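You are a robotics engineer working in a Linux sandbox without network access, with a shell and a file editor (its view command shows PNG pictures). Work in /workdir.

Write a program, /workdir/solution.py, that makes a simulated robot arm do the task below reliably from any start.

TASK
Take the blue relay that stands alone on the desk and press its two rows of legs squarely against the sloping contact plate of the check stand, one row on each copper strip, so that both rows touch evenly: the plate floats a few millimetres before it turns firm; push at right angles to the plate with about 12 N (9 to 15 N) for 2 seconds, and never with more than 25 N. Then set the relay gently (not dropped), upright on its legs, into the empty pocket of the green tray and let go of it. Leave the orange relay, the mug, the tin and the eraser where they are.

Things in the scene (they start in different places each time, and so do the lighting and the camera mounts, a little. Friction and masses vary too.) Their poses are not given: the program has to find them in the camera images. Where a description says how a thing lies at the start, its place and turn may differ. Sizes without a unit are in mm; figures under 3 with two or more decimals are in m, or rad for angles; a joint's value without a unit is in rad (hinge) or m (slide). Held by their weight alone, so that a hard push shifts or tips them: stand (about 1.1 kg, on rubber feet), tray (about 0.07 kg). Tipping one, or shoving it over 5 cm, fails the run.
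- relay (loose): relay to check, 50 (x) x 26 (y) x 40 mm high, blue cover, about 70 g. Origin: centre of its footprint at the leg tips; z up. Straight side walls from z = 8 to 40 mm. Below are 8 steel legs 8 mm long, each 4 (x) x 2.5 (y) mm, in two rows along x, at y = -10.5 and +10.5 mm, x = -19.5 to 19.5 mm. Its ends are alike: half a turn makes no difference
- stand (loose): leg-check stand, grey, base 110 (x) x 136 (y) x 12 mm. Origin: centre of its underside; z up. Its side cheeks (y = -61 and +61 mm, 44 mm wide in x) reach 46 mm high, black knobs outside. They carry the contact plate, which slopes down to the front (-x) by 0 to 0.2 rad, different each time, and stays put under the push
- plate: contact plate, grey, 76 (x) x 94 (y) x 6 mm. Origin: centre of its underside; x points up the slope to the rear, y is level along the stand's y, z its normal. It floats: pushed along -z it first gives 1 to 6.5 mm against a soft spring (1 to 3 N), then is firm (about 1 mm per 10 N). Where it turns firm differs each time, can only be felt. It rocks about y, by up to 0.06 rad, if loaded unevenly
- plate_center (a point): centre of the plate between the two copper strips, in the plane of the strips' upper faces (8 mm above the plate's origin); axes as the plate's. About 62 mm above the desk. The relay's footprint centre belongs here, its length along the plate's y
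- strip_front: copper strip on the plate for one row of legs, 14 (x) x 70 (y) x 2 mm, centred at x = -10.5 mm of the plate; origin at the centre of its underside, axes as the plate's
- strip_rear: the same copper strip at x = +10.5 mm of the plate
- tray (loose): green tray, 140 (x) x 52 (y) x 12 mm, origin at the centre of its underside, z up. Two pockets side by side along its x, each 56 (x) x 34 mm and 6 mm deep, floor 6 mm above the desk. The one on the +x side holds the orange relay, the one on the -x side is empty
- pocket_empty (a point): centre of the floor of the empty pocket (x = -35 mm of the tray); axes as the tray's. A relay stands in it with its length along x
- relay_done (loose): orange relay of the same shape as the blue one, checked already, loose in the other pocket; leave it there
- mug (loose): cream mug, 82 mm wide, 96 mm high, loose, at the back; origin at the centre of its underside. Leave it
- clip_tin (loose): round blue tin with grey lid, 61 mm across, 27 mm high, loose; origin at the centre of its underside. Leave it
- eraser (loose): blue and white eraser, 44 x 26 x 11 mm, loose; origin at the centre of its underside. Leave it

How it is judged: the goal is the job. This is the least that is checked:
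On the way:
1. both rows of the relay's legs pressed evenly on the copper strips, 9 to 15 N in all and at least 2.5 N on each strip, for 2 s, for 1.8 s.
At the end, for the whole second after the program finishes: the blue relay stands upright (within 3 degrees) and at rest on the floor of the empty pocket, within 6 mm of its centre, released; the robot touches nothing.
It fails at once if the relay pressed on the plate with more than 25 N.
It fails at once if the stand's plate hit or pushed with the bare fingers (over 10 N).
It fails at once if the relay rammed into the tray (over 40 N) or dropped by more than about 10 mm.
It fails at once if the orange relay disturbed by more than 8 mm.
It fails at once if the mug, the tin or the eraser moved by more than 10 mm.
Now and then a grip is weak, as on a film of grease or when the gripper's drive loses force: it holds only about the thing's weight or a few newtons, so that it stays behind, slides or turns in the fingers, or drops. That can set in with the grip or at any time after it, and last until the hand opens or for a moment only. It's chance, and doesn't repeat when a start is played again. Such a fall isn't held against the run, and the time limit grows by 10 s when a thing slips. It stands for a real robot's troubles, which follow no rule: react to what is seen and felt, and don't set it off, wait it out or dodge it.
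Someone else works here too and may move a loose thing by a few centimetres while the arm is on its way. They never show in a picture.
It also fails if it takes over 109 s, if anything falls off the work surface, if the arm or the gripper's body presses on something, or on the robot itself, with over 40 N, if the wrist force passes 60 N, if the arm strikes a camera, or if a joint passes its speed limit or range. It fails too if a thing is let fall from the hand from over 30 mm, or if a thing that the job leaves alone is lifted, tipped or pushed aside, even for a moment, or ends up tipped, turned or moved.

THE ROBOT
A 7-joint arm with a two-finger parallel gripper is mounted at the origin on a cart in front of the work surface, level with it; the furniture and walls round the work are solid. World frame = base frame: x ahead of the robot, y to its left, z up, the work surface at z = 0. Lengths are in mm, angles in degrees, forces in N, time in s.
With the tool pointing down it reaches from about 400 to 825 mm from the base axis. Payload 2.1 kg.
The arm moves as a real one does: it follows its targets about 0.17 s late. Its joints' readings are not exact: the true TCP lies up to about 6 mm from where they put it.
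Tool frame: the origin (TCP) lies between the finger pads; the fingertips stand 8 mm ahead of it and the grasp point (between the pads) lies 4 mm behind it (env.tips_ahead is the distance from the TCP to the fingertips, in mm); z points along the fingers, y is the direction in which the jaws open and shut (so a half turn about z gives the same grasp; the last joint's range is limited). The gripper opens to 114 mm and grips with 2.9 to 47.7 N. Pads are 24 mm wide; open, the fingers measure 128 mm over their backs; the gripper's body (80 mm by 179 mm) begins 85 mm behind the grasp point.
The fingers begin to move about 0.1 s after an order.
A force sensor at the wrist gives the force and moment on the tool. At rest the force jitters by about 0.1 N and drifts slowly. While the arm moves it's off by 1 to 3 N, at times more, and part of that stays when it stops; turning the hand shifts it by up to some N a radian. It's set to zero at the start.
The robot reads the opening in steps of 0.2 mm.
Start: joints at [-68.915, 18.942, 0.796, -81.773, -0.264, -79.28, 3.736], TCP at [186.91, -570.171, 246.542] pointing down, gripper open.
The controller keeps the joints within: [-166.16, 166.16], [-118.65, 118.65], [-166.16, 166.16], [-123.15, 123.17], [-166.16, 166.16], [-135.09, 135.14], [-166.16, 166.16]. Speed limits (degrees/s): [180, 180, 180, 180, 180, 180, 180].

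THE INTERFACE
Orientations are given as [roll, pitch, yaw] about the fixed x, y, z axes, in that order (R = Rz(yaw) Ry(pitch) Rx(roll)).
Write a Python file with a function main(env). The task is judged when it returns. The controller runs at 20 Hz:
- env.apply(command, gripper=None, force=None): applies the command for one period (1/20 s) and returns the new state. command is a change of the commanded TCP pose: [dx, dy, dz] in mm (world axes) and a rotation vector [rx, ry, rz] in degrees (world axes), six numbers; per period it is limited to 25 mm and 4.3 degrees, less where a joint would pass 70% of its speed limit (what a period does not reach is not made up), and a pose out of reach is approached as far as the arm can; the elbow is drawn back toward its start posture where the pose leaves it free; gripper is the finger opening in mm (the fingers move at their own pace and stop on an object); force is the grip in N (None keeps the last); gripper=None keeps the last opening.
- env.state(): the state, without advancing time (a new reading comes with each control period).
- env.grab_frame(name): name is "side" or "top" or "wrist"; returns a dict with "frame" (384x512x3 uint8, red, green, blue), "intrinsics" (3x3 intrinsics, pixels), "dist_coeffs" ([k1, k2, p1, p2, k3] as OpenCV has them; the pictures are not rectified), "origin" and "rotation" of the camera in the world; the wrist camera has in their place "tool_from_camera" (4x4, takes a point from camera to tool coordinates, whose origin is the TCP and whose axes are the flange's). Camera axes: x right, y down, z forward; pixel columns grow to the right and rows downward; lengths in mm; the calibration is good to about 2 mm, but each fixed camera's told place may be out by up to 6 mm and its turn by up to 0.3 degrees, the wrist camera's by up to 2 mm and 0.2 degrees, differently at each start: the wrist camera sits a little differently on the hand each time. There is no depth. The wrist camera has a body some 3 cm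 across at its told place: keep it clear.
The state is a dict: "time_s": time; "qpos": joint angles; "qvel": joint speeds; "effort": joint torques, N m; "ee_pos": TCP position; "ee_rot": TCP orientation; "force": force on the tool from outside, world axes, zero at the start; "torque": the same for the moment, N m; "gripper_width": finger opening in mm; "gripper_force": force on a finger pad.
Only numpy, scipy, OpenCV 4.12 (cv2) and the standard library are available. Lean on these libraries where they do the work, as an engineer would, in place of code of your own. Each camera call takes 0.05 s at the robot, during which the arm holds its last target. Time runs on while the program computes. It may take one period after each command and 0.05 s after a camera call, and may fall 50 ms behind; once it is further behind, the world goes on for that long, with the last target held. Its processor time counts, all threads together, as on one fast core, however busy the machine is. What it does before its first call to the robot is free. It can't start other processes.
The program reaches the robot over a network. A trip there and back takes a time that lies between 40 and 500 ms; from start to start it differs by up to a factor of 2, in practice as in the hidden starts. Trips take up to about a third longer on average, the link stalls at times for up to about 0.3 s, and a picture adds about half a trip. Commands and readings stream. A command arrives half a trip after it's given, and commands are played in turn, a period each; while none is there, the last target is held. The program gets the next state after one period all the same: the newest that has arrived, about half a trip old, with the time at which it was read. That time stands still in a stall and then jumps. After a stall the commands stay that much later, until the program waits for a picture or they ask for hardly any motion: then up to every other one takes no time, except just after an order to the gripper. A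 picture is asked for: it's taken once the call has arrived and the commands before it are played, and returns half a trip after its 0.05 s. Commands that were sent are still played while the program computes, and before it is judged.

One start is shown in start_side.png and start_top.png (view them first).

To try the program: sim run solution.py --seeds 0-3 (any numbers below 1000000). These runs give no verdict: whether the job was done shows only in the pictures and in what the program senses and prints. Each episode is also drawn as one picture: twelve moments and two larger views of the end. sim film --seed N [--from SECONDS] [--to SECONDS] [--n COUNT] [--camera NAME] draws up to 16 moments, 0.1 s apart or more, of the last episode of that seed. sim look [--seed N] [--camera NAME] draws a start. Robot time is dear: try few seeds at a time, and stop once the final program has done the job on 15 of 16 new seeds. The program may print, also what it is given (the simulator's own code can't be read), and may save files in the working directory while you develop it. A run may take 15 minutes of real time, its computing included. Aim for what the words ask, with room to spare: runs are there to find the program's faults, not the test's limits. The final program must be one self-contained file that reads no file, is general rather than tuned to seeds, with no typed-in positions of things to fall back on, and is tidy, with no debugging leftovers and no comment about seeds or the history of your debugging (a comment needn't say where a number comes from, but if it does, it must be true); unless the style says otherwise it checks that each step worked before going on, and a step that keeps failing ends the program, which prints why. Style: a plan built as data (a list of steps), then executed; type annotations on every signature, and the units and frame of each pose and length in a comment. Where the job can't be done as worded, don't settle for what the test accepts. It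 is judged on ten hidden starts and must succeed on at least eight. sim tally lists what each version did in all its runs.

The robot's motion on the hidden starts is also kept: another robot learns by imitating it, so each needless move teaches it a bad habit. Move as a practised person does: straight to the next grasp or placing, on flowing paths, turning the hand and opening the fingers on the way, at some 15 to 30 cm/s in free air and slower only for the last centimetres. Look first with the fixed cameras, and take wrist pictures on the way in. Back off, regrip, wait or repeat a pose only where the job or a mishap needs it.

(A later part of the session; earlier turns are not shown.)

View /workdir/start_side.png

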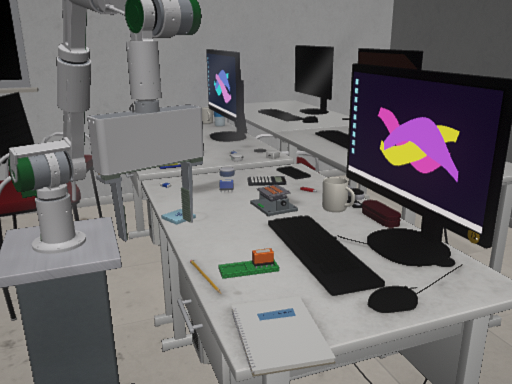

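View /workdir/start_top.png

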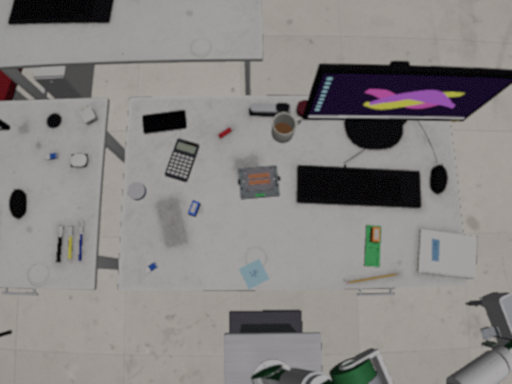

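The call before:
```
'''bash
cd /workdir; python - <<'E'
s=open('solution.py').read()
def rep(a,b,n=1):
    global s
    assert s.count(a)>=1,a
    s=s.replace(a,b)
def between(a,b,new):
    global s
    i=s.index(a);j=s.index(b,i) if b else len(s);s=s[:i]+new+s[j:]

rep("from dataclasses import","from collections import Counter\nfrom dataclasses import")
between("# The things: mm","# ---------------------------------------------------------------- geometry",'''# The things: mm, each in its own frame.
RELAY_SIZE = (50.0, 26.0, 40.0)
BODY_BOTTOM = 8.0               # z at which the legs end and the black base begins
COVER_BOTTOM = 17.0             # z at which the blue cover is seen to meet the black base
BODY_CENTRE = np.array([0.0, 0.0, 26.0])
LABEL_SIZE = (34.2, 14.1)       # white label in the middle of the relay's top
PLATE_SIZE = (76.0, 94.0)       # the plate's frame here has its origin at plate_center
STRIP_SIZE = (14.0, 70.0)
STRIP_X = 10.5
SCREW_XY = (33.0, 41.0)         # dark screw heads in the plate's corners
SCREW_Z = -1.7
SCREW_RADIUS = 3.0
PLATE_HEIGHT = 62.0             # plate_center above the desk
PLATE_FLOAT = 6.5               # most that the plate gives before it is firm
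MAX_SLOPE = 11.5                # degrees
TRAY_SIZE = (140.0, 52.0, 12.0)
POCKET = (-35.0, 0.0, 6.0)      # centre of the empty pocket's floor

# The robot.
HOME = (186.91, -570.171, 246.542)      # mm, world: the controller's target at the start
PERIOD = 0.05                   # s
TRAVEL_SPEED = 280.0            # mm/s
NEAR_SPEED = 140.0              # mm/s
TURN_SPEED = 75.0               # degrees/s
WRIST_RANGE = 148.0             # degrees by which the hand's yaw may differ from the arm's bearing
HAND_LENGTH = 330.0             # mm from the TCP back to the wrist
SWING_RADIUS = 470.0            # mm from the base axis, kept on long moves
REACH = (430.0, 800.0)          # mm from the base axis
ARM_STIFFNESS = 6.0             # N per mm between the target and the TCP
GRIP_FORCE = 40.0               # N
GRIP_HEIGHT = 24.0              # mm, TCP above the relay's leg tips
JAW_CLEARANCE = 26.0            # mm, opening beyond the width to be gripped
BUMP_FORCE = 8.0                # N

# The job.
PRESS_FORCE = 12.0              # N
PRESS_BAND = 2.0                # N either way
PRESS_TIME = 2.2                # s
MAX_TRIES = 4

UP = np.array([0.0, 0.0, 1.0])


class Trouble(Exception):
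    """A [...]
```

```text
seed 4: ran (32.62 s, 0.15 s of it while the program computed)
  peaks (forces smoothed over 0.04 s; joint_speed as a share of its limit): {'wrist_N': 12.23, 'joint_speed': 0.28}
  printed:
    > survey the desk 0.0
    > sight the relay 0.0
       look 5.18 [-0.52 -2.99  0.03] [-0.23  0.19 -0.29] [ 18.  29.  17. -89.  -9. -63. 115.]
       fit relay [-1.33  1.39 -2.01 -2.07] 1.0
    > grasp the relay 5.18
    > carry it to the stand 6.63
       look 8.53 [-0.11 -0.45  0.19] [-0.02  0.01 -0.14] [ 20.  34.   1. -76.  -1. -70. 137.]
       fit held relay [ 0.11 -0.54  1.11 -0.06] 0.98
       held [ 4.63  0.59 22.89] [-0.    0.06 -0.  ]
       fit plate [-0.51 -1.11 -1.72 -0.36  1.39] 1.0
    > line it up with the plate 8.53
       look 10.29 [-0.03 -0.14  0.11] [-0.01  0.01 -0.08] [ 21.  29.  -3. -90.  -4. -56. 138.]
       fit held relay [-0.11 -0.03 -0.17 -0.03] 1.0
       held [ 4.54  0.62 23.06] [ 0.    0.09 -0.  ]
       fit plate [0.33 0.69] 0.44
    > press it on the plate 10.29
    F 10.93 -2.0 -5.83 [ 0.1 -0.1 -0.3]
    F 10.96 -2.0 -5.84 [ 0.3 -0.   0.3]
    F 11.02 -2.0 -5.82 [0.3 0.3 0.3]
    F 11.07 -2.0 -5.73 [0.3 0.3 0.5]
    F 11.11 -2.0 -5.56 [ 0.  -0.2 -0.1]
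    F 11.16 -2.0 -5.3 [ 0.  -0.2  0.4]
    F 11.22 -2.0 -4.63 [-0.2 -0.1  0.3]
    F 11.28 -2.0 -4.11 [-0.1 -0.1  0.5]
    F 11.32 -1.71 -3.63 [-0.1 -0.1 -0.4]
    F 11.36 -1.29 -3.37 [-0.2 -0.2 -0.1]
    F 11.43 -0.97 -2.87 [-0.   0.  -0.1]
    F 11.48 -0.55 -2.63 [ 0.5  0.2 -0.3]
    F 11.53 -0.23 -2.47 [ 0.2  0.  -0.3]
    F 11.57 -0.07 -2.33 [-0.  -0.2 -0. ]
    F 11.61 0.07 -2.16 [-0.  -0.1  0.1]
    F 11.68 0.24 -1.74 [0.2 0.  0. ]
    F 11.72 0.66 -1.5 [ 0.2  0.2 -0.1]
    F 11.76 0.9 -1.29 [0.1 0.2 0. ]
    F 11.8 1.11 -1.06 [ 0.3 -0.   0.1]
    F 11.82 1.34 -0.92 [ 0.1 -0.   0.2]
    F 11.88 1.48 -0.63 [-0.2 -0.4  0.3]
    F 11.97 1.77 -0.25 [ 0.5 -0.1  0.5]
    F 12.03 2.15 -0.2 [-0.4 -0.2  1.1]
    F 12.06 2.2 -0.13 [-0.5 -0.1  1.1]
    F 12.11 2.27 0.06 [-0.2 -0.3  1.3]
    F 12.16 2.46 0.33 [-0.2  0.   1.5]
    F 12.22 2.73 0.7 [-0.3 -0.2  1.2]
    F 12.28 3.1 1.03 [-0.   0.2  1.6]
    F 12.3 3.43 1.21 [-0.5 -0.2  1.4]
    F 12.3 3.61 1.21 [-0.5 -0.2  1.4]
    F 12.39 3.61 1.69 [-0.2 -0.2  1.9]
    F 12.47 4.03 2.0 [-0.3 -0.1  2. ]
    F 12.52 4.4 2.18 [-0.2 -0.1  1.7]
    F 12.57 4.58 2.38 [0.2 0.1 2. ]
    F 12.62 4.78 2.57 [-0.3  0.   2.1]
    F 12.68 4.97 2.82 [0.1 0.2 2. ]
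    F 12.72 5.22 3.02 [-0.5  0.1  2.2]
    F 12.76 5.42 3.26 [-0.3  0.2  2.2]
    F 12.8 5.66 3.51 [-0.  -0.3  2.1]
    F 12.86 5.91 3.87 [-0.2  0.1  2.3]
    F 12.91 6.27 4.13 [-0.2 -0.3  2.4]
    F 12.96 6.53 4.36 [-0.4 -0.1  2.6]
    F 13.03 6.76 4.51 [-0.6 -0.1  3.6]
    F 13.07 6.91 4.61 [-0.5 -0.1  3.8]
    F 13.12 7.01 4.7 [-0.8 -0.3  4.4]
    F 13.17 7.1 4.82 [-1.1 -0.2  4.8]
    P 13.47 2.04 2.7 [0.6 0.2 0.1] [114. -20.  17.] 17
    P 13.53 2.15 2.8 [ 0.9 -0.2  0.1] [117. -12.  16.] 17
    P 13.57 2.21 2.8 [ 0.7 -0.2  0.1] [119. -15.  24.] 17
    P 13.62 2.23 2.5 [ 0.6 -0.1  0.1] [126. -16.  18.] 17
    P 13.68 2.25 2.6 [0.7 0.1 0.1] [130. -17.  18.] 17
    P 13.72 2.27 2.7 [0.6 0.1 0.1] [117. -15.  14.] 17
    P 13.75 2.29 2.8 [ 0.6 -0.1  0.1] [120. -17.  22.] 17
    P 13.81 2.3 2.5 [ 0.7 -0.3  0.1] [129. -26.  24.] 17
    P 13.86 2.34 2.6 [ 0.6 -0.2  0.1] [123. -18.  20.] 17
    P 13.89 2.37 2.5 [ 0.8 -0.4  0.1] [115. -11.  15.] 17
    P 13.94 2.55 2.7 [0.9 0.  0.1] [106. -25.  19.] 17
    P 14.0 2.73 2.6 [ 0.7 -0.3  0.1] [111.  -9.  19.] 17
    P 14.05 2.93 2.9 [0.6 0.1 0.1] [112. -14.  26.] 17
    P 14.1 3.12 2.7 [ 0.8 -0.1  0.1] [101.  -9.  18.] 17
    P 14.15 3.29 2.6 [0.7 0.  0.1] [103. -10.  16.] 17
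    P 14.22 3.46 2.8 [ 0.8 -0.1  0.1] [ 93. -14.  13.] 17
    P 14.27 3.63 2.7 [ 0.6 -0.3  0.1] [ 97. -14.  22.] 17
    P 14.32 3.78 2.7 [0.8 0.1 0.1] [94. -6. 21.] 17
    P 14.38 3.92 2.5 [ 0.5 -0.3  0.1] [ 97. -15.  14.] 17
    P 14.43 4.06 2.7 [ 0.7 -0.2  0.1] [95. -8. 19.] 17
    14.5 s, step 'press it on the plate': the relay slides in the fingers under the push.
    > grip it afresh 14.47
    > line it up with the plate 15.68
       look 16.58 [-0.25 -0.49 -0.27] [-0.02  0.03 -0.11] [ 21.  28.  -2. -91.  -5. -56. 138.]
       fit held relay [ 0.48 -0.67  1.31  0.18] 1.0
       held [ 0.36  0.67 22.69] [-0.   -0.18 -0.  ]
       fit plate [0.16 0.29] 0.43
    > press it on the plate 16.58
    F 17.28 -2.0 -7.86 [-0.2  0.1  0.4]
    F 17.33 -2.0 -7.98 [-0.4  0.2  0. ]
    F 17.38 -2.0 -7.66 [-0.2 -0.   0.6]
    F 17.43 -2.0 -6.92 [-0.3 -0.2 -0.1]
    F 17.48 -2.0 -5.7 [ 0.2 -0.2 -0. ]
    F 17.53 -2.0 -4.8 [-0.4  0.6  0.4]
    F 17.58 -2.0 -4.11 [-0.1  0.3  0. ]
    F 17.63 -1.71 -3.59 [-0.1 -0.5  0. ]
    F 17.68 -1.29 -3.2 [0.2 0.2 0.2]
    F 17.73 -0.87 -2.96 [-0.   0.2  0. ]
    F 17.77 -0.56 -2.75 [0.4 0.  0.2]
    F 17.81 -0.35 -2.65 [0.1 0.  0.5]
    F 17.86 -0.25 -2.54 [-0.2 -0.1  0.2]
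    F 17.93 -0.14 -2.41 [-0.2  0.2  0.2]
    F 17.99 -0.01 -2.24 [0.1 0.2 0.1]
    F 18.03 0.16 -2.07 [-0.2  0.1  0.3]
    F 18.08 0.33 -1.8 [ 0.1 -0.1  0.3]
    F 18.13 0.6 -1.56 [-0.1 -0.   0.2]
    F 18.18 0.84 -1.35 [-0.3 -0.3  0.2]
    F 18.23 1.05 -1.19 [0.1 0.  0.1]
    F 18.27 1.21 -1.1 [-0.1 -0.4 -0.1]
    F 18.32 1.3 -0.95 [-0.3 -0.2 -0.1]
    F 18.34 1.45 -0.87 [-0.1 -0.2  0. ]
    F 18.39 1.53 -0.67 [-0.1 -0.4  0.2]
    F 18.48 1.73 -0.08 [-0.5  0.5  1. ]
    F 18.51 2.15 -0.05 [-0.2  0.   1.4]
    F 18.52 2.35 -0.02 [-0.6 -0.3  1.3]
    F 18.57 2.38 0.15 [-0.7 -0.3  1.2]
    F 18.68 2.55 0.52 [-0.3  0.2  1.5]
    F 18.73 2.92 0.68 [ 0.2 -0.1  1.6]
    F 18.74 3.08 0.74 [0.  0.2 1.3]
    F 18.77 3.14 0.87 [-0.1 -0.1  1.5]
    F 18.87 3.27 1.35 [-0.1 -0.1  1.9]
    F 18.93 3.69 1.73 [-0.1  0.   2. ]
    F 18.98 4.11 1.99 [-0.  -0.2  2. ]
    F 19.03 4.39 2.27 [-0.1  0.3  2.3]
    F 19.07 4.67 2.43 [-0.   0.3  2.1]
    F 19.12 4.83 2.65 [-0.5  0.2  1.7]
    F 19.16 5.05 2.81 [-0.1  0.4  2.2]
    F 19.21 5.21 3.04 [-0.3  0.4  2.2]
    F 19.29 5.44 3.5 [0.2 0.2 2.1]
    F 19.33 5.86 3.77 [-0.  -0.   2.6]
    F 19.38 6.17 4.08 [-0.3  0.4  2.5]
    F 19.38 6.48 4.08 [-0.3  0.4  2.5]
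    F 19.43 6.48 4.36 [-0.1  0.5  2.3]
    F 19.52 6.76 4.53 [-0.8  0.5  3.6]
    F 19.58 6.93 4.64 [-1.   0.4  4.4]
    F 19.62 7.04 4.75 [-0.9  0.7  5.4]
    P 19.93 0.51 8.3 [-1.7  0.3 -0.2] [228. 492.   8.] 40
    P 19.96 0.53 8.7 [-1.8  0.5 -0.2] [220. 502.  -3.] 40
    P 20.01 0.55 9.0 [-2.   0.3 -0.2] [214. 507.  -1.] 40
    P 20.08 0.55 9.1 [-1.8  0.3 -0.2] [220. 526.  -1.] 40
    P 20.12 0.55 9.1 [-1.9  0.3 -0.2] [218. 524.   0.] 40
    P 20.18 0.57 9.0 [-2.1  0.4 -0.3] [214. 537.  -3.] 40
    P 20.23 0.57 9.2 [-1.7  0.2 -0.2] [223. 532.  -5.] 40
    P 20.27 0.58 9.1 [-1.8  0.2 -0.2] [219. 536.   1.] 40
    P 20.32 0.59 9.2 [-1.7  0.3 -0.2] [217. 537.   0.] 40
    P 20.34 0.59 9.5 [-2.   0.2 -0.2] [220. 535.   2.] 40
    P 20.38 0.61 9.4 [-2.1  0.2 -0.3] [218. 540.   5.] 40
    P 20.47 0.62 9.3 [-1.9  0.4 -0.2] [217. 549.  -3.] 40
    P 20.53 0.63 9.8 [-2.1  0.5 -0.3] [209. 553.  -3.] 40
    P 20.59 0.67 9.7 [-2.   0.1 -0.2] [219. 548. -12.] 40
    P 20.64 0.67 9.9 [-2.   0.2 -0.2] [216. 560.   1.] 40
    P 20.67 0.67 10.0 [-2.   0.4 -0.2] [209. 560.  -1.] 40
    P 20.72 0.69 10.0 [-2.   0.4 -0.2] [213. 567.  -8.] 40
    P 20.77 0.71 10.1 [-2.  -0.  -0.2] [209. 568. -15.] 40
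    P 20.82 0.7 10.0 [-2.1  0.2 -0.2] [213. 568.  -4.] 40
    P 20.87 0.71 10.0 [-2.2  0.3 -0.3] [215. 573.  -5.] 40
    P 20.9 0.72 10.4 [-1.9  0.1 -0.2] [211. 579.  -6.] 40
    P 20.95 0.74 10.5 [-2.1  0.1 -0.2] [211. 585.   0.] 40
    P 21.03 0.77 10.5 [-2.4  0.5 -0.3] [217. 588.  -8.] 40
    P 21.08 0.77 10.8 [-2.4  0.3 -0.3] [217. 594.   2.] 40
    P 21.13 0.79 10.6 [-2.4  0.3 -0.3] [213. 593.  -1.] 40
    P 21.18 0.8 11.0 [-2.4  0.4 -0.3] [220. 581.  -4.] 40
    P 21.23 0.81 11.0 [-2.2  0.5 -0.3] [224. 590.  -2.] 40
    P 21.28 0.81 11.0 [-2.3  0.4 -0.3] [215. 599.  -4.] 40
    P 21.33 0.82 10.9 [-2.4  0.5 -0.3] [214. 593.  -2.] 40
    P 21.38 0.84 11.0 [-2.5  0.3 -0.3] [219. 591.  -7.] 40
    P 21.39 0.84 11.3 [-2.5  0.3 -0.3] [212. 588.  -1.] 40
    P 21.44 0.85 11.4 [-2.4  0.5 -0.3] [220. 601. -10.] 40
    P 21.53 0.88 11.3 [-2.3  0.1 -0.3] [218. 595.  -5.] 40
    P 21.57 0.88 11.4 [-2.3  0.1 -0.3] [215. 595.  -3.] 40
    P 21.62 0.9 11.4 [-2.3  0.  -0.3] [214. 597.  -7.] 40
    P 21.68 0.9 11.6 [-2.3  0.4 -0.3] [226. 601.  -0.] 40
    P 21.7 0.92 11.6 [-2.4  0.2 -0.3] [228. 593.  -7.] 40
    P 21.73 0.91 11.7 [-2.5  0.2 -0.3] [224. 603. -11.] 40
    P 21.77 0.92 11.7 [-2.3  0.3 -0.3] [226. 600.  -4.] 40
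    P 21.88 0.95 11.9 [-2.4  0.5 -0.3] [225. 595.  -6.] 40
    P 21.93 0.96 12.1 [-2.4  0.2 -0.3] [224. 599.  -3.] 40
    P 21.98 0.97 12.2 [-2.3  0.2 -0.3] [233. 599.  -7.] 40
    P 22.02 0.97 12.2 [-2.2  0.3 -0.3] [223. 601.  -6.] 40
    P 22.05 0.97 12.1 [-2.   0.7 -0.3] [226. 601.   1.] 40
    P 22.12 0.99 12.4 [-2.2  0.3 -0.3] [228. 586.   2.] 40
    P 22.17 1.0 12.1 [-2.2  0.4 -0.3] [227. 591.   1.] 40
    P 22.23 1.0 12.3 [-2.2  0.5 -0.3] [231. 596.  -5.] 40
    P 22.28 1.02 12.3 [-2.2  0.3 -0.3] [226. 586.   3.] 40
    P 22.33 1.02 12.2 [-2.2  0.5 -0.3] [235. 591.   6.] 40
    P 22.38 1.02 12.3 [-2.3  0.2 -0.3] [227. 586.  -2.] 40
    P 22.42 1.02 12.6 [-1.9  0.2 -0.2] [237. 581.  -5.] 40
    P 22.46 1.03 12.5 [-2.3  0.5 -0.3] [235. 580.   3.] 40
    P 22.49 1.04 12.6 [-2.3  0.5 -0.3] [234. 578.   3.] 40
    P 22.52 1.05 12.9 [-2.3  0.4 -0.3] [236. 579.  -1.] 40
    P 22.63 1.07 12.6 [-2.3  0.5 -0.3] [239. 578.  -6.] 40
    P 22.68 1.08 12.9 [-2.3  0.3 -0.3] [238. 573.   9.] 40
    P 22.73 1.07 12.7 [-2.2  0.3 -0.3] [240. 574.   1.] 40
    P 22.78 1.07 13.0 [-2.1  0.3 -0.3] [240. 570.   2.] 40
    P 22.82 1.09 12.9 [-2.3  0.4 -0.3] [244. 571.   3.] 40
    P 22.88 1.11 12.8 [-2.5  0.3 -0.3] [243. 565.  -0.] 40
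    > carry it to the tray 22.88
       look 25.98 [ 0.11  0.33 -0.42] [ 0.04  0.05 -0.13] [ -19.   20.  -17. -104.    7.  -57.  138.]
       fit held relay [-0.07  0.07 -0.13  0.02] 1.0
       held [ 0.27  0.6  22.81] [-0.   -0.19 -0.  ]
       fit tray [ 3.16 -0.24 -0.68] 0.4
    > line it up with the pocket 25.98
       look 27.48 [-0.18  0.17 -0.82] [ 0.04  0.09 -0.07] [ -24.   23.  -12. -107.    6.  -51.  138.]
       fit held relay [ 0.04 -0.01  0.04  0.1 ] 1.0
       held [ 0.25  0.61 22.77] [-0.   -0.29 -0.  ]
       fit tray [ 0.31  0.29 -0.1 ] 0.36
    > set it down 27.48
    F 28.23 -2.5 -6.48 [-0.2 -0.3 -0. ]
    F 28.27 -2.5 -5.7 [ 0.6 -0.2 -0. ]
    F 28.32 -2.5 -4.87 [ 0.4 -1.2 -0. ]
    F 28.32 -2.5 -4.87 [ 0.4 -1.2 -0. ]
    F 28.42 -2.5 -3.78 [ 0.7 -0.2  0.3]
    F 28.47 -2.28 -3.45 [ 0.2 -0.2  0.2]
    F 28.52 -2.02 -3.19 [ 0.2 -0.3 -0.1]
    F 28.56 -1.76 -3.0 [ 0.3 -0.2  0.2]
    F 28.61 -1.5 -2.81 [ 0.1 -0.3  0.2]
    F 28.67 -1.31 -2.57 [ 0.  -0.7  0.3]
    F 28.72 -1.07 -2.35 [ 0.1 -0.9  0.1]
    F 28.75 -0.85 -2.21 [ 0.6 -0.4  0.1]
    F 28.8 -0.71 -1.98 [ 0.3 -0.3 -0.4]
    F 28.84 -0.48 -1.79 [ 0.3 -0.3 -0.1]
    F 28.91 -0.29 -1.47 [ 0.5 -0.3 -0.1]
    F 28.97 -0.02 -1.17 [ 0.1 -0.4  0.1]
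    F 29.02 0.24 -0.93 [ 0.5 -0.1  0. ]
    F 29.06 0.5 -0.73 [ 0.4 -0.7 -0. ]
    F 29.11 0.76 -0.49 [ 0.6 -0.2  0.1]
    F 29.17 1.01 -0.26 [ 0.1 -0.1  0.8]
    F 29.22 1.24 -0.18 [-0.3 -0.1  2.3]
       seat -0.18
    > let go 29.27
       look 31.12 [-0.15  0.09 -0.26] [ 0.02  0.03 -0.08] [ -28.   19.   -7. -106.    3.  -56.  141.]
       fit relay [-1.8   0.58  0.54  0.26] 1.0
       fit tray [-0.43 -0.02  0.28] 0.64
    The relay stands 0.4 mm from the pocket's centre. [-0.2  0.3  0.5]
    Done after 31.1 s.
    /workdir/dev/r_3435_628.pkl
seed 5: ran (25.12 s, 0.1 s of it while the program computed)
  peaks (forces smoothed over 0.04 s; joint_speed as a share of its limit): {'wrist_N': 13.13, 'joint_speed': 0.2}
  printed:
    > survey the desk 0.0
    > sight the relay 0.0
       look 4.86 [ 0.19 -3.45  0.04] [-0.15  0.07 -0.37] [  12.   23.   17. -100.   -8.  -59.   90.]
       fit relay [-1.67 -0.1  -0.59 -1.15] 1.0
    > grasp the relay 4.86
    > carry it to the stand 6.26
       look 8.1 [-0.12  0.22  0.41] [ 0.02 -0.05 -0.09] [ 14.  33.   2. -78.  -1. -70. 107.]
       fit held relay [-1.46  0.99 -0.24 -0.03] 1.0
       held [ 2.56  1.   24.24] [-0.    0.03  0.  ]
       fit plate [ 0.08  0.21 -0.83 -0.02 -3.97] 1.0
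    > line it up with the plate 8.1
       look 9.8 [-0.02 -0.05  0.65] [ 0.   -0.04 -0.07] [ 10.  32.   1. -83.  -1. -63. 101.]
       fit held relay [-0.01 -0.03 -0.01  0.07] 1.0
       held [ 2.5   1.03 24.25] [ 0.   -0.04 -0.  ]
       fit plate [0.44 0.09] 0.44
    > press it on the plate 9.8
    F 10.4 -2.0 -5.54 [-0.3 -0.2 -0.1]
    F 10.44 -2.0 -5.07 [-0.2  0.3  0.2]
    F 10.49 -2.0 -4.25 [-0.2  0.2 -0.1]
    F 10.54 -1.85 -3.39 [0. 0. 0.]
    F 10.61 -1.43 -2.6 [-0.1 -0.  -0.5]
    F 10.64 -1.01 -2.38 [-0.1  0.1 -0.3]
    F 10.69 -0.59 -2.18 [-0.2  0.  -0.2]
    F 10.73 -0.17 -2.12 [ 0.1 -0.1  0.2]
    F 10.81 0.25 -2.03 [ 0.2 -0.1 -0.1]
    F 10.84 0.37 -1.96 [-0.  -0.2 -0. ]
    F 10.89 0.44 -1.75 [-0.3 -0.3 -0. ]
    F 10.94 0.65 -1.46 [-0.  -0.5 -0.2]
    F 11.01 0.94 -0.95 [-0.  -0.2 -0.1]
    F 11.05 1.36 -0.62 [ 0.2 -0.1  0.3]
    F 11.1 1.78 -0.25 [ 0.1  0.1 -0.2]
    F 11.13 2.15 -0.05 [ 0.1 -0.   0.3]
    F 11.16 2.35 -0.01 [-0.  -0.   0.7]
    F 11.25 2.39 0.03 [-0.4  0.   1.1]
    F 11.31 2.43 0.29 [-0.2  0.1  1.1]
    F 11.35 2.69 0.57 [ 0.  -0.2  1.4]
    F 11.4 2.97 0.95 [-0.1  0.1  1. ]
    F 11.45 3.35 1.33 [-0.4  0.1  1.5]
    F 11.5 3.73 1.64 [-0.2 -0.1  1.2]
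    F 11.56 4.04 1.87 [-0.  -0.1  1.5]
    F 11.58 4.27 1.96 [0.3 0.  1.5]
    F 11.63 4.36 2.15 [0.3 0.3 1.7]
    F 11.71 4.55 2.52 [-0.  -0.2  1.9]
    F 11.76 4.92 2.82 [-0.2 -0.3  1.7]
    F 11.77 5.22 2.87 [-0.2  0.   1.8]
    F 11.86 5.27 3.43 [-0.2 -0.5  2. ]
    F 11.9 5.69 3.69 [ 0.1 -0.6  2. ]
    F 11.95 6.09 3.9 [-0.1 -0.3  1.9]
    F 11.99 6.3 4.08 [ 0.1 -0.1  2.2]
    F 12.02 6.48 4.21 [ 0.2 -0.4  2.4]
    F 12.06 6.61 4.42 [0.1 0.1 2.2]
    F 12.16 6.82 4.62 [-0.1 -0.3  3.6]
    F 12.21 7.02 4.74 [-0.1 -0.3  4.3]
    F 12.24 7.14 4.81 [-0.5 -0.2  5.1]
    P 12.56 0.43 7.4 [-1.1 -0.4 -0. ] [  6. 274. -13.] 40
    P 12.59 0.45 7.5 [-1.4 -0.2 -0. ] [  3. 273. -13.] 40
    P 12.64 0.46 7.8 [-1.2 -0.4 -0. ] [  1. 288. -17.] 40
    P 12.7 0.48 7.8 [-1.4 -0.3 -0. ] [  3. 296. -12.] 40
    P 12.75 0.47 8.0 [-1.4 -0.2 -0. ] [  4. 299. -16.] 40
    P 12.81 0.48 8.1 [-1.5 -0.3 -0. ] [ 12. 309. -19.] 40
    P 12.85 0.5 8.3 [-1.6 -0.3 -0. ] [  8. 310. -12.] 40
    P 12.9 0.51 8.2 [-1.5 -0.3 -0. ] [  6. 316. -13.] 40
    P 12.96 0.53 8.3 [-1.7 -0.2 -0.1] [  1. 323. -22.] 40
    P 13.01 0.56 8.3 [-1.5 -0.6 -0. ] [ -1. 325. -13.] 40
    P 13.03 0.55 8.5 [-1.7 -0.5 -0.1] [  1. 329. -14.] 40
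    P 13.08 0.58 8.6 [-1.6 -0.5 -0. ] [  2. 337. -16.] 40
    P 13.16 0.6 8.9 [-1.4 -0.3 -0. ] [-10. 349. -22.] 40
    P 13.18 0.61 8.9 [-1.6 -0.2 -0. ] [  7. 346. -14.] 40
    P 13.26 0.64 8.8 [-1.7 -0.6 -0.1] [ -8. 357. -10.] 40
    P 13.31 0.67 9.1 [-1.9 -0.3 -0.1] [-10. 366. -16.] 40
    P 13.35 0.67 9.1 [-1.7 -0.5 -0.1] [-15. 372. -15.] 40
    P 13.4 0.69 9.3 [-1.7 -0.2 -0.1] [ -6. 374. -21.] 40
    P 13.45 0.72 9.4 [-1.8 -0.3 -0.1] [-14. 382. -22.] 40
    P 13.48 0.72 9.6 [-1.7 -0.3 -0.1] [-13. 383.  -9.] 40
    P 13.53 0.73 9.5 [-1.8 -0.2 -0.1] [ -7. 390. -21.] 40
    P 13.59 0.76 9.8 [-1.7 -0.5 -0.1] [-11. 397. -27.] 40
    P 13.65 0.76 10.1 [-2.  -0.3 -0.1] [-13. 408. -23.] 40
    P 13.68 0.79 10.0 [-1.8 -0.4 -0.1] [-15. 408. -20.] 40
    P 13.75 0.79 10.2 [-1.8 -0.6 -0.1] [ -7. 409. -22.] 40
    P 13.81 0.81 10.3 [-1.8 -0.5 -0.1] [ -3. 418. -22.] 40
    P 13.85 0.83 10.4 [-1.7 -0.6 -0.1] [-13. 414. -22.] 40
    P 13.9 0.83 10.4 [-2.1 -0.3 -0.1] [-14. 418. -21.] 40
    P 13.95 0.87 10.5 [-1.9 -0.3 -0.1] [-12. 421. -25.] 40
    P 14.01 0.88 10.7 [-1.9 -0.6 -0.1] [ -7. 420. -29.] 40
    P 14.04 0.89 11.0 [-1.9 -0.5 -0.1] [-23. 434. -16.] 40
    P 14.09 0.89 10.8 [-2.  -0.6 -0.1] [-16. 432. -21.] 40
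    P 14.15 0.92 11.0 [-2.1 -0.8 -0.1] [-22. 432. -27.] 40
    P 14.19 0.92 11.1 [-2.  -0.6 -0.1] [-20. 428. -21.] 40
    P 14.23 0.94 11.2 [-2.2 -0.5 -0.1] [-18. 427. -26.] 40
    P 14.28 0.94 11.3 [-1.8 -0.4 -0.1] [-11. 434. -22.] 40
    P 14.35 0.97 10.9 [-1.9 -0.6 -0.1] [-15. 437. -25.] 40
    P 14.41 0.98 11.2 [-2.  -0.3 -0.1] [-20. 437. -27.] 40
    P 14.46 0.99 11.7 [-1.9 -0.4 -0.1] [-20. 446. -20.] 40
    P 14.51 1.01 11.6 [-2.1 -0.5 -0.1] [-15. 437. -28.] 40
    P 14.56 1.02 11.5 [-2.1 -0.4 -0.1] [-21. 437. -25.] 40
    P 14.61 1.04 11.9 [-2.  -0.5 -0.1] [-12. 444. -15.] 40
    P 14.65 1.04 11.8 [-2.  -0.4 -0.1] [-12. 450. -20.] 40
    P 14.71 1.06 12.0 [-1.7 -0.5 -0.1] [-12. 443. -25.] 40
    P 14.74 1.05 12.2 [-2.  -0.4 -0.1] [-17. 449. -18.] 40
    P 14.79 1.07 11.9 [-2.  -0.3 -0.1] [-20. 439. -23.] 40
    P 14.82 1.07 12.2 [-2.3 -0.6 -0.1] [-16. 440. -24.] 40
    P 14.87 1.08 12.1 [-2.2 -0.6 -0.1] [-15. 439. -17.] 40
    P 14.93 1.1 12.4 [-2.1 -0.6 -0.1] [-19. 437. -21.] 40
    P 14.97 1.11 12.4 [-2.1 -0.6 -0.1] [-13. 438. -25.] 40
    P 15.05 1.11 12.5 [-2.  -0.4 -0.1] [-14. 439. -20.] 40
    P 15.1 1.14 12.5 [-2.1 -0.6 -0.1] [-17. 445. -19.] 40
    P 15.14 1.13 12.5 [-2.2 -0.3 -0.1] [-22. 439. -16.] 40
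    P 15.2 1.14 12.5 [-2.1 -0.5 -0.1] [-15. 434. -21.] 40
    P 15.25 1.15 12.6 [-2.1 -0.4 -0.1] [-13. 427. -18.] 40
    P 15.26 1.14 12.8 [-2.4 -0.5 -0.1] [-17. 429. -19.] 40
    P 15.26 1.14 12.7 [-2.2 -0.5 -0.1] [-17. 429. -19.] 40
    P 15.41 1.18 12.7 [-2.2 -0.5 -0.1] [-11. 428. -23.] 40
    P 15.43 1.19 12.9 [-2.1 -0.7 -0.1] [-11. 424. -21.] 40
    P 15.48 1.19 13.0 [-1.9 -0.4 -0.1] [-16. 420. -22.] 40
    P 15.55 1.2 12.9 [-1.9 -0.2 -0.1] [-13. 416. -22.] 40
    P 15.59 1.21 13.1 [-1.9 -0.4 -0.1] [-11. 414. -23.] 40
    P 15.64 1.19 13.0 [-1.9 -0.7 -0.1] [-13. 410. -25.] 40
    P 15.7 1.22 13.3 [-2.  -0.7 -0.1] [-17. 411. -23.] 40
    P 15.75 1.23 13.0 [-2.  -0.6 -0.1] [-14. 409. -23.] 40
    P 15.79 1.23 13.2 [-2.2 -0.5 -0.1] [-18. 406. -21.] 40
    > carry it to the tray 15.79
       look 18.64 [ 0.03  0.39 -0.67] [ 0.04  0.07 -0.06] [ -19.   20.  -14. -103.    6.  -57.  110.]
       fit held relay [ 0.01  0.02  0.13 -0.09] 1.0
       held [ 2.57  1.01 24.11] [ 0.    0.05 -0.  ]
       fit tray [ 2.4  -5.75 -6.3 ] 0.43
    > line it up with the pocket 18.64
       look 19.97 [-0.02  0.11 -0.37] [ 0.02  0.04 -0.07] [ -23.   23.  -11. -106.    5.  -51.  110.]
       fit held relay [ 0.   -0.02 -0.01  0.03] 1.0
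       held [ 2.55  1.02 24.12] [0.   0.02 0.  ]
       fit tray [ 0.72 -0.17  0.04] 0.44
    > set it down 19.97
    F 20.67 -2.5 -5.57 [-0.4 -0.5 -0.4]
    F 20.73 -2.5 -4.42 [-0.2 -0.6 -0.5]
    F 20.78 -2.5 -3.82 [-0.2 -0.4 -0.5]
    F 20.82 -2.32 -3.53 [-0.2 -0.5 -0.5]
    F 20.87 -2.06 -3.22 [ 0.2 -0.   0.1]
    F 20.93 -1.79 -2.98 [-0.1 -0.2  0.1]
    F 20.98 -1.53 -2.77 [-0.1 -0.2  0.1]
    F 21.01 -1.27 -2.64 [ 0.  -0.2 -0.1]
    F 21.06 -1.14 -2.45 [-0.1 -0.4  0.1]
    F 21.12 -0.95 -2.17 [ 0.3 -0.3  0.2]
    F 21.15 -0.69 -2.07 [ 0.1 -0.5  0.3]
    F 21.22 -0.57 -1.77 [ 0.4 -0.5  0.2]
    F 21.27 -0.31 -1.5 [ 0.1 -0.2  0.5]
    F 21.33 -0.04 -1.23 [0.4 0.2 0.4]
    F 21.38 0.22 -1.03 [ 0.4 -0.1  0.5]
    F 21.43 0.47 -0.86 [ 0.4 -0.5  0.2]
    F 21.48 0.64 -0.64 [ 0.2 -0.3  0.1]
    F 21.51 0.86 -0.5 [-0.2 -0.2 -0.2]
    F 21.53 1.0 -0.41 [-0.   0.   0.1]
    F 21.63 1.09 0.0 [ 0.2 -0.1 -0. ]
    F 21.68 1.35 0.18 [0.  0.1 0.2]
    F 21.73 1.62 0.38 [ 0.  -0.2 -0.1]
    F 21.76 1.88 0.52 [ 0.1 -0.1  0.1]
    F 21.78 2.02 0.59 [-0.1  0.1  1.2]
    F 21.88 2.09 0.64 [-0.6  0.7  4. ]
       seat 0.64
    > let go 21.93
       look 23.73 [-0.18  0.11 -0.27] [ 0.02  0.03 -0.08] [ -27.   19.   -6. -105.    2.  -56.  112.]
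       fit relay [-2.46 -0.23 -0.05 -0.16] 1.0
       fit tray [-0.44 -0.    0.09] 0.64
    The relay stands 0.3 mm from the pocket's centre. [-0.1  0.3 -0. ]
    Done after 23.7 s.
    /workdir/dev/r_3169_624.pkl
seed 4 drawn, picture: /workdir/pics/film_20_4.png
seed 5 drawn, picture: /workdir/pics/film_20_5.png
2 run
```

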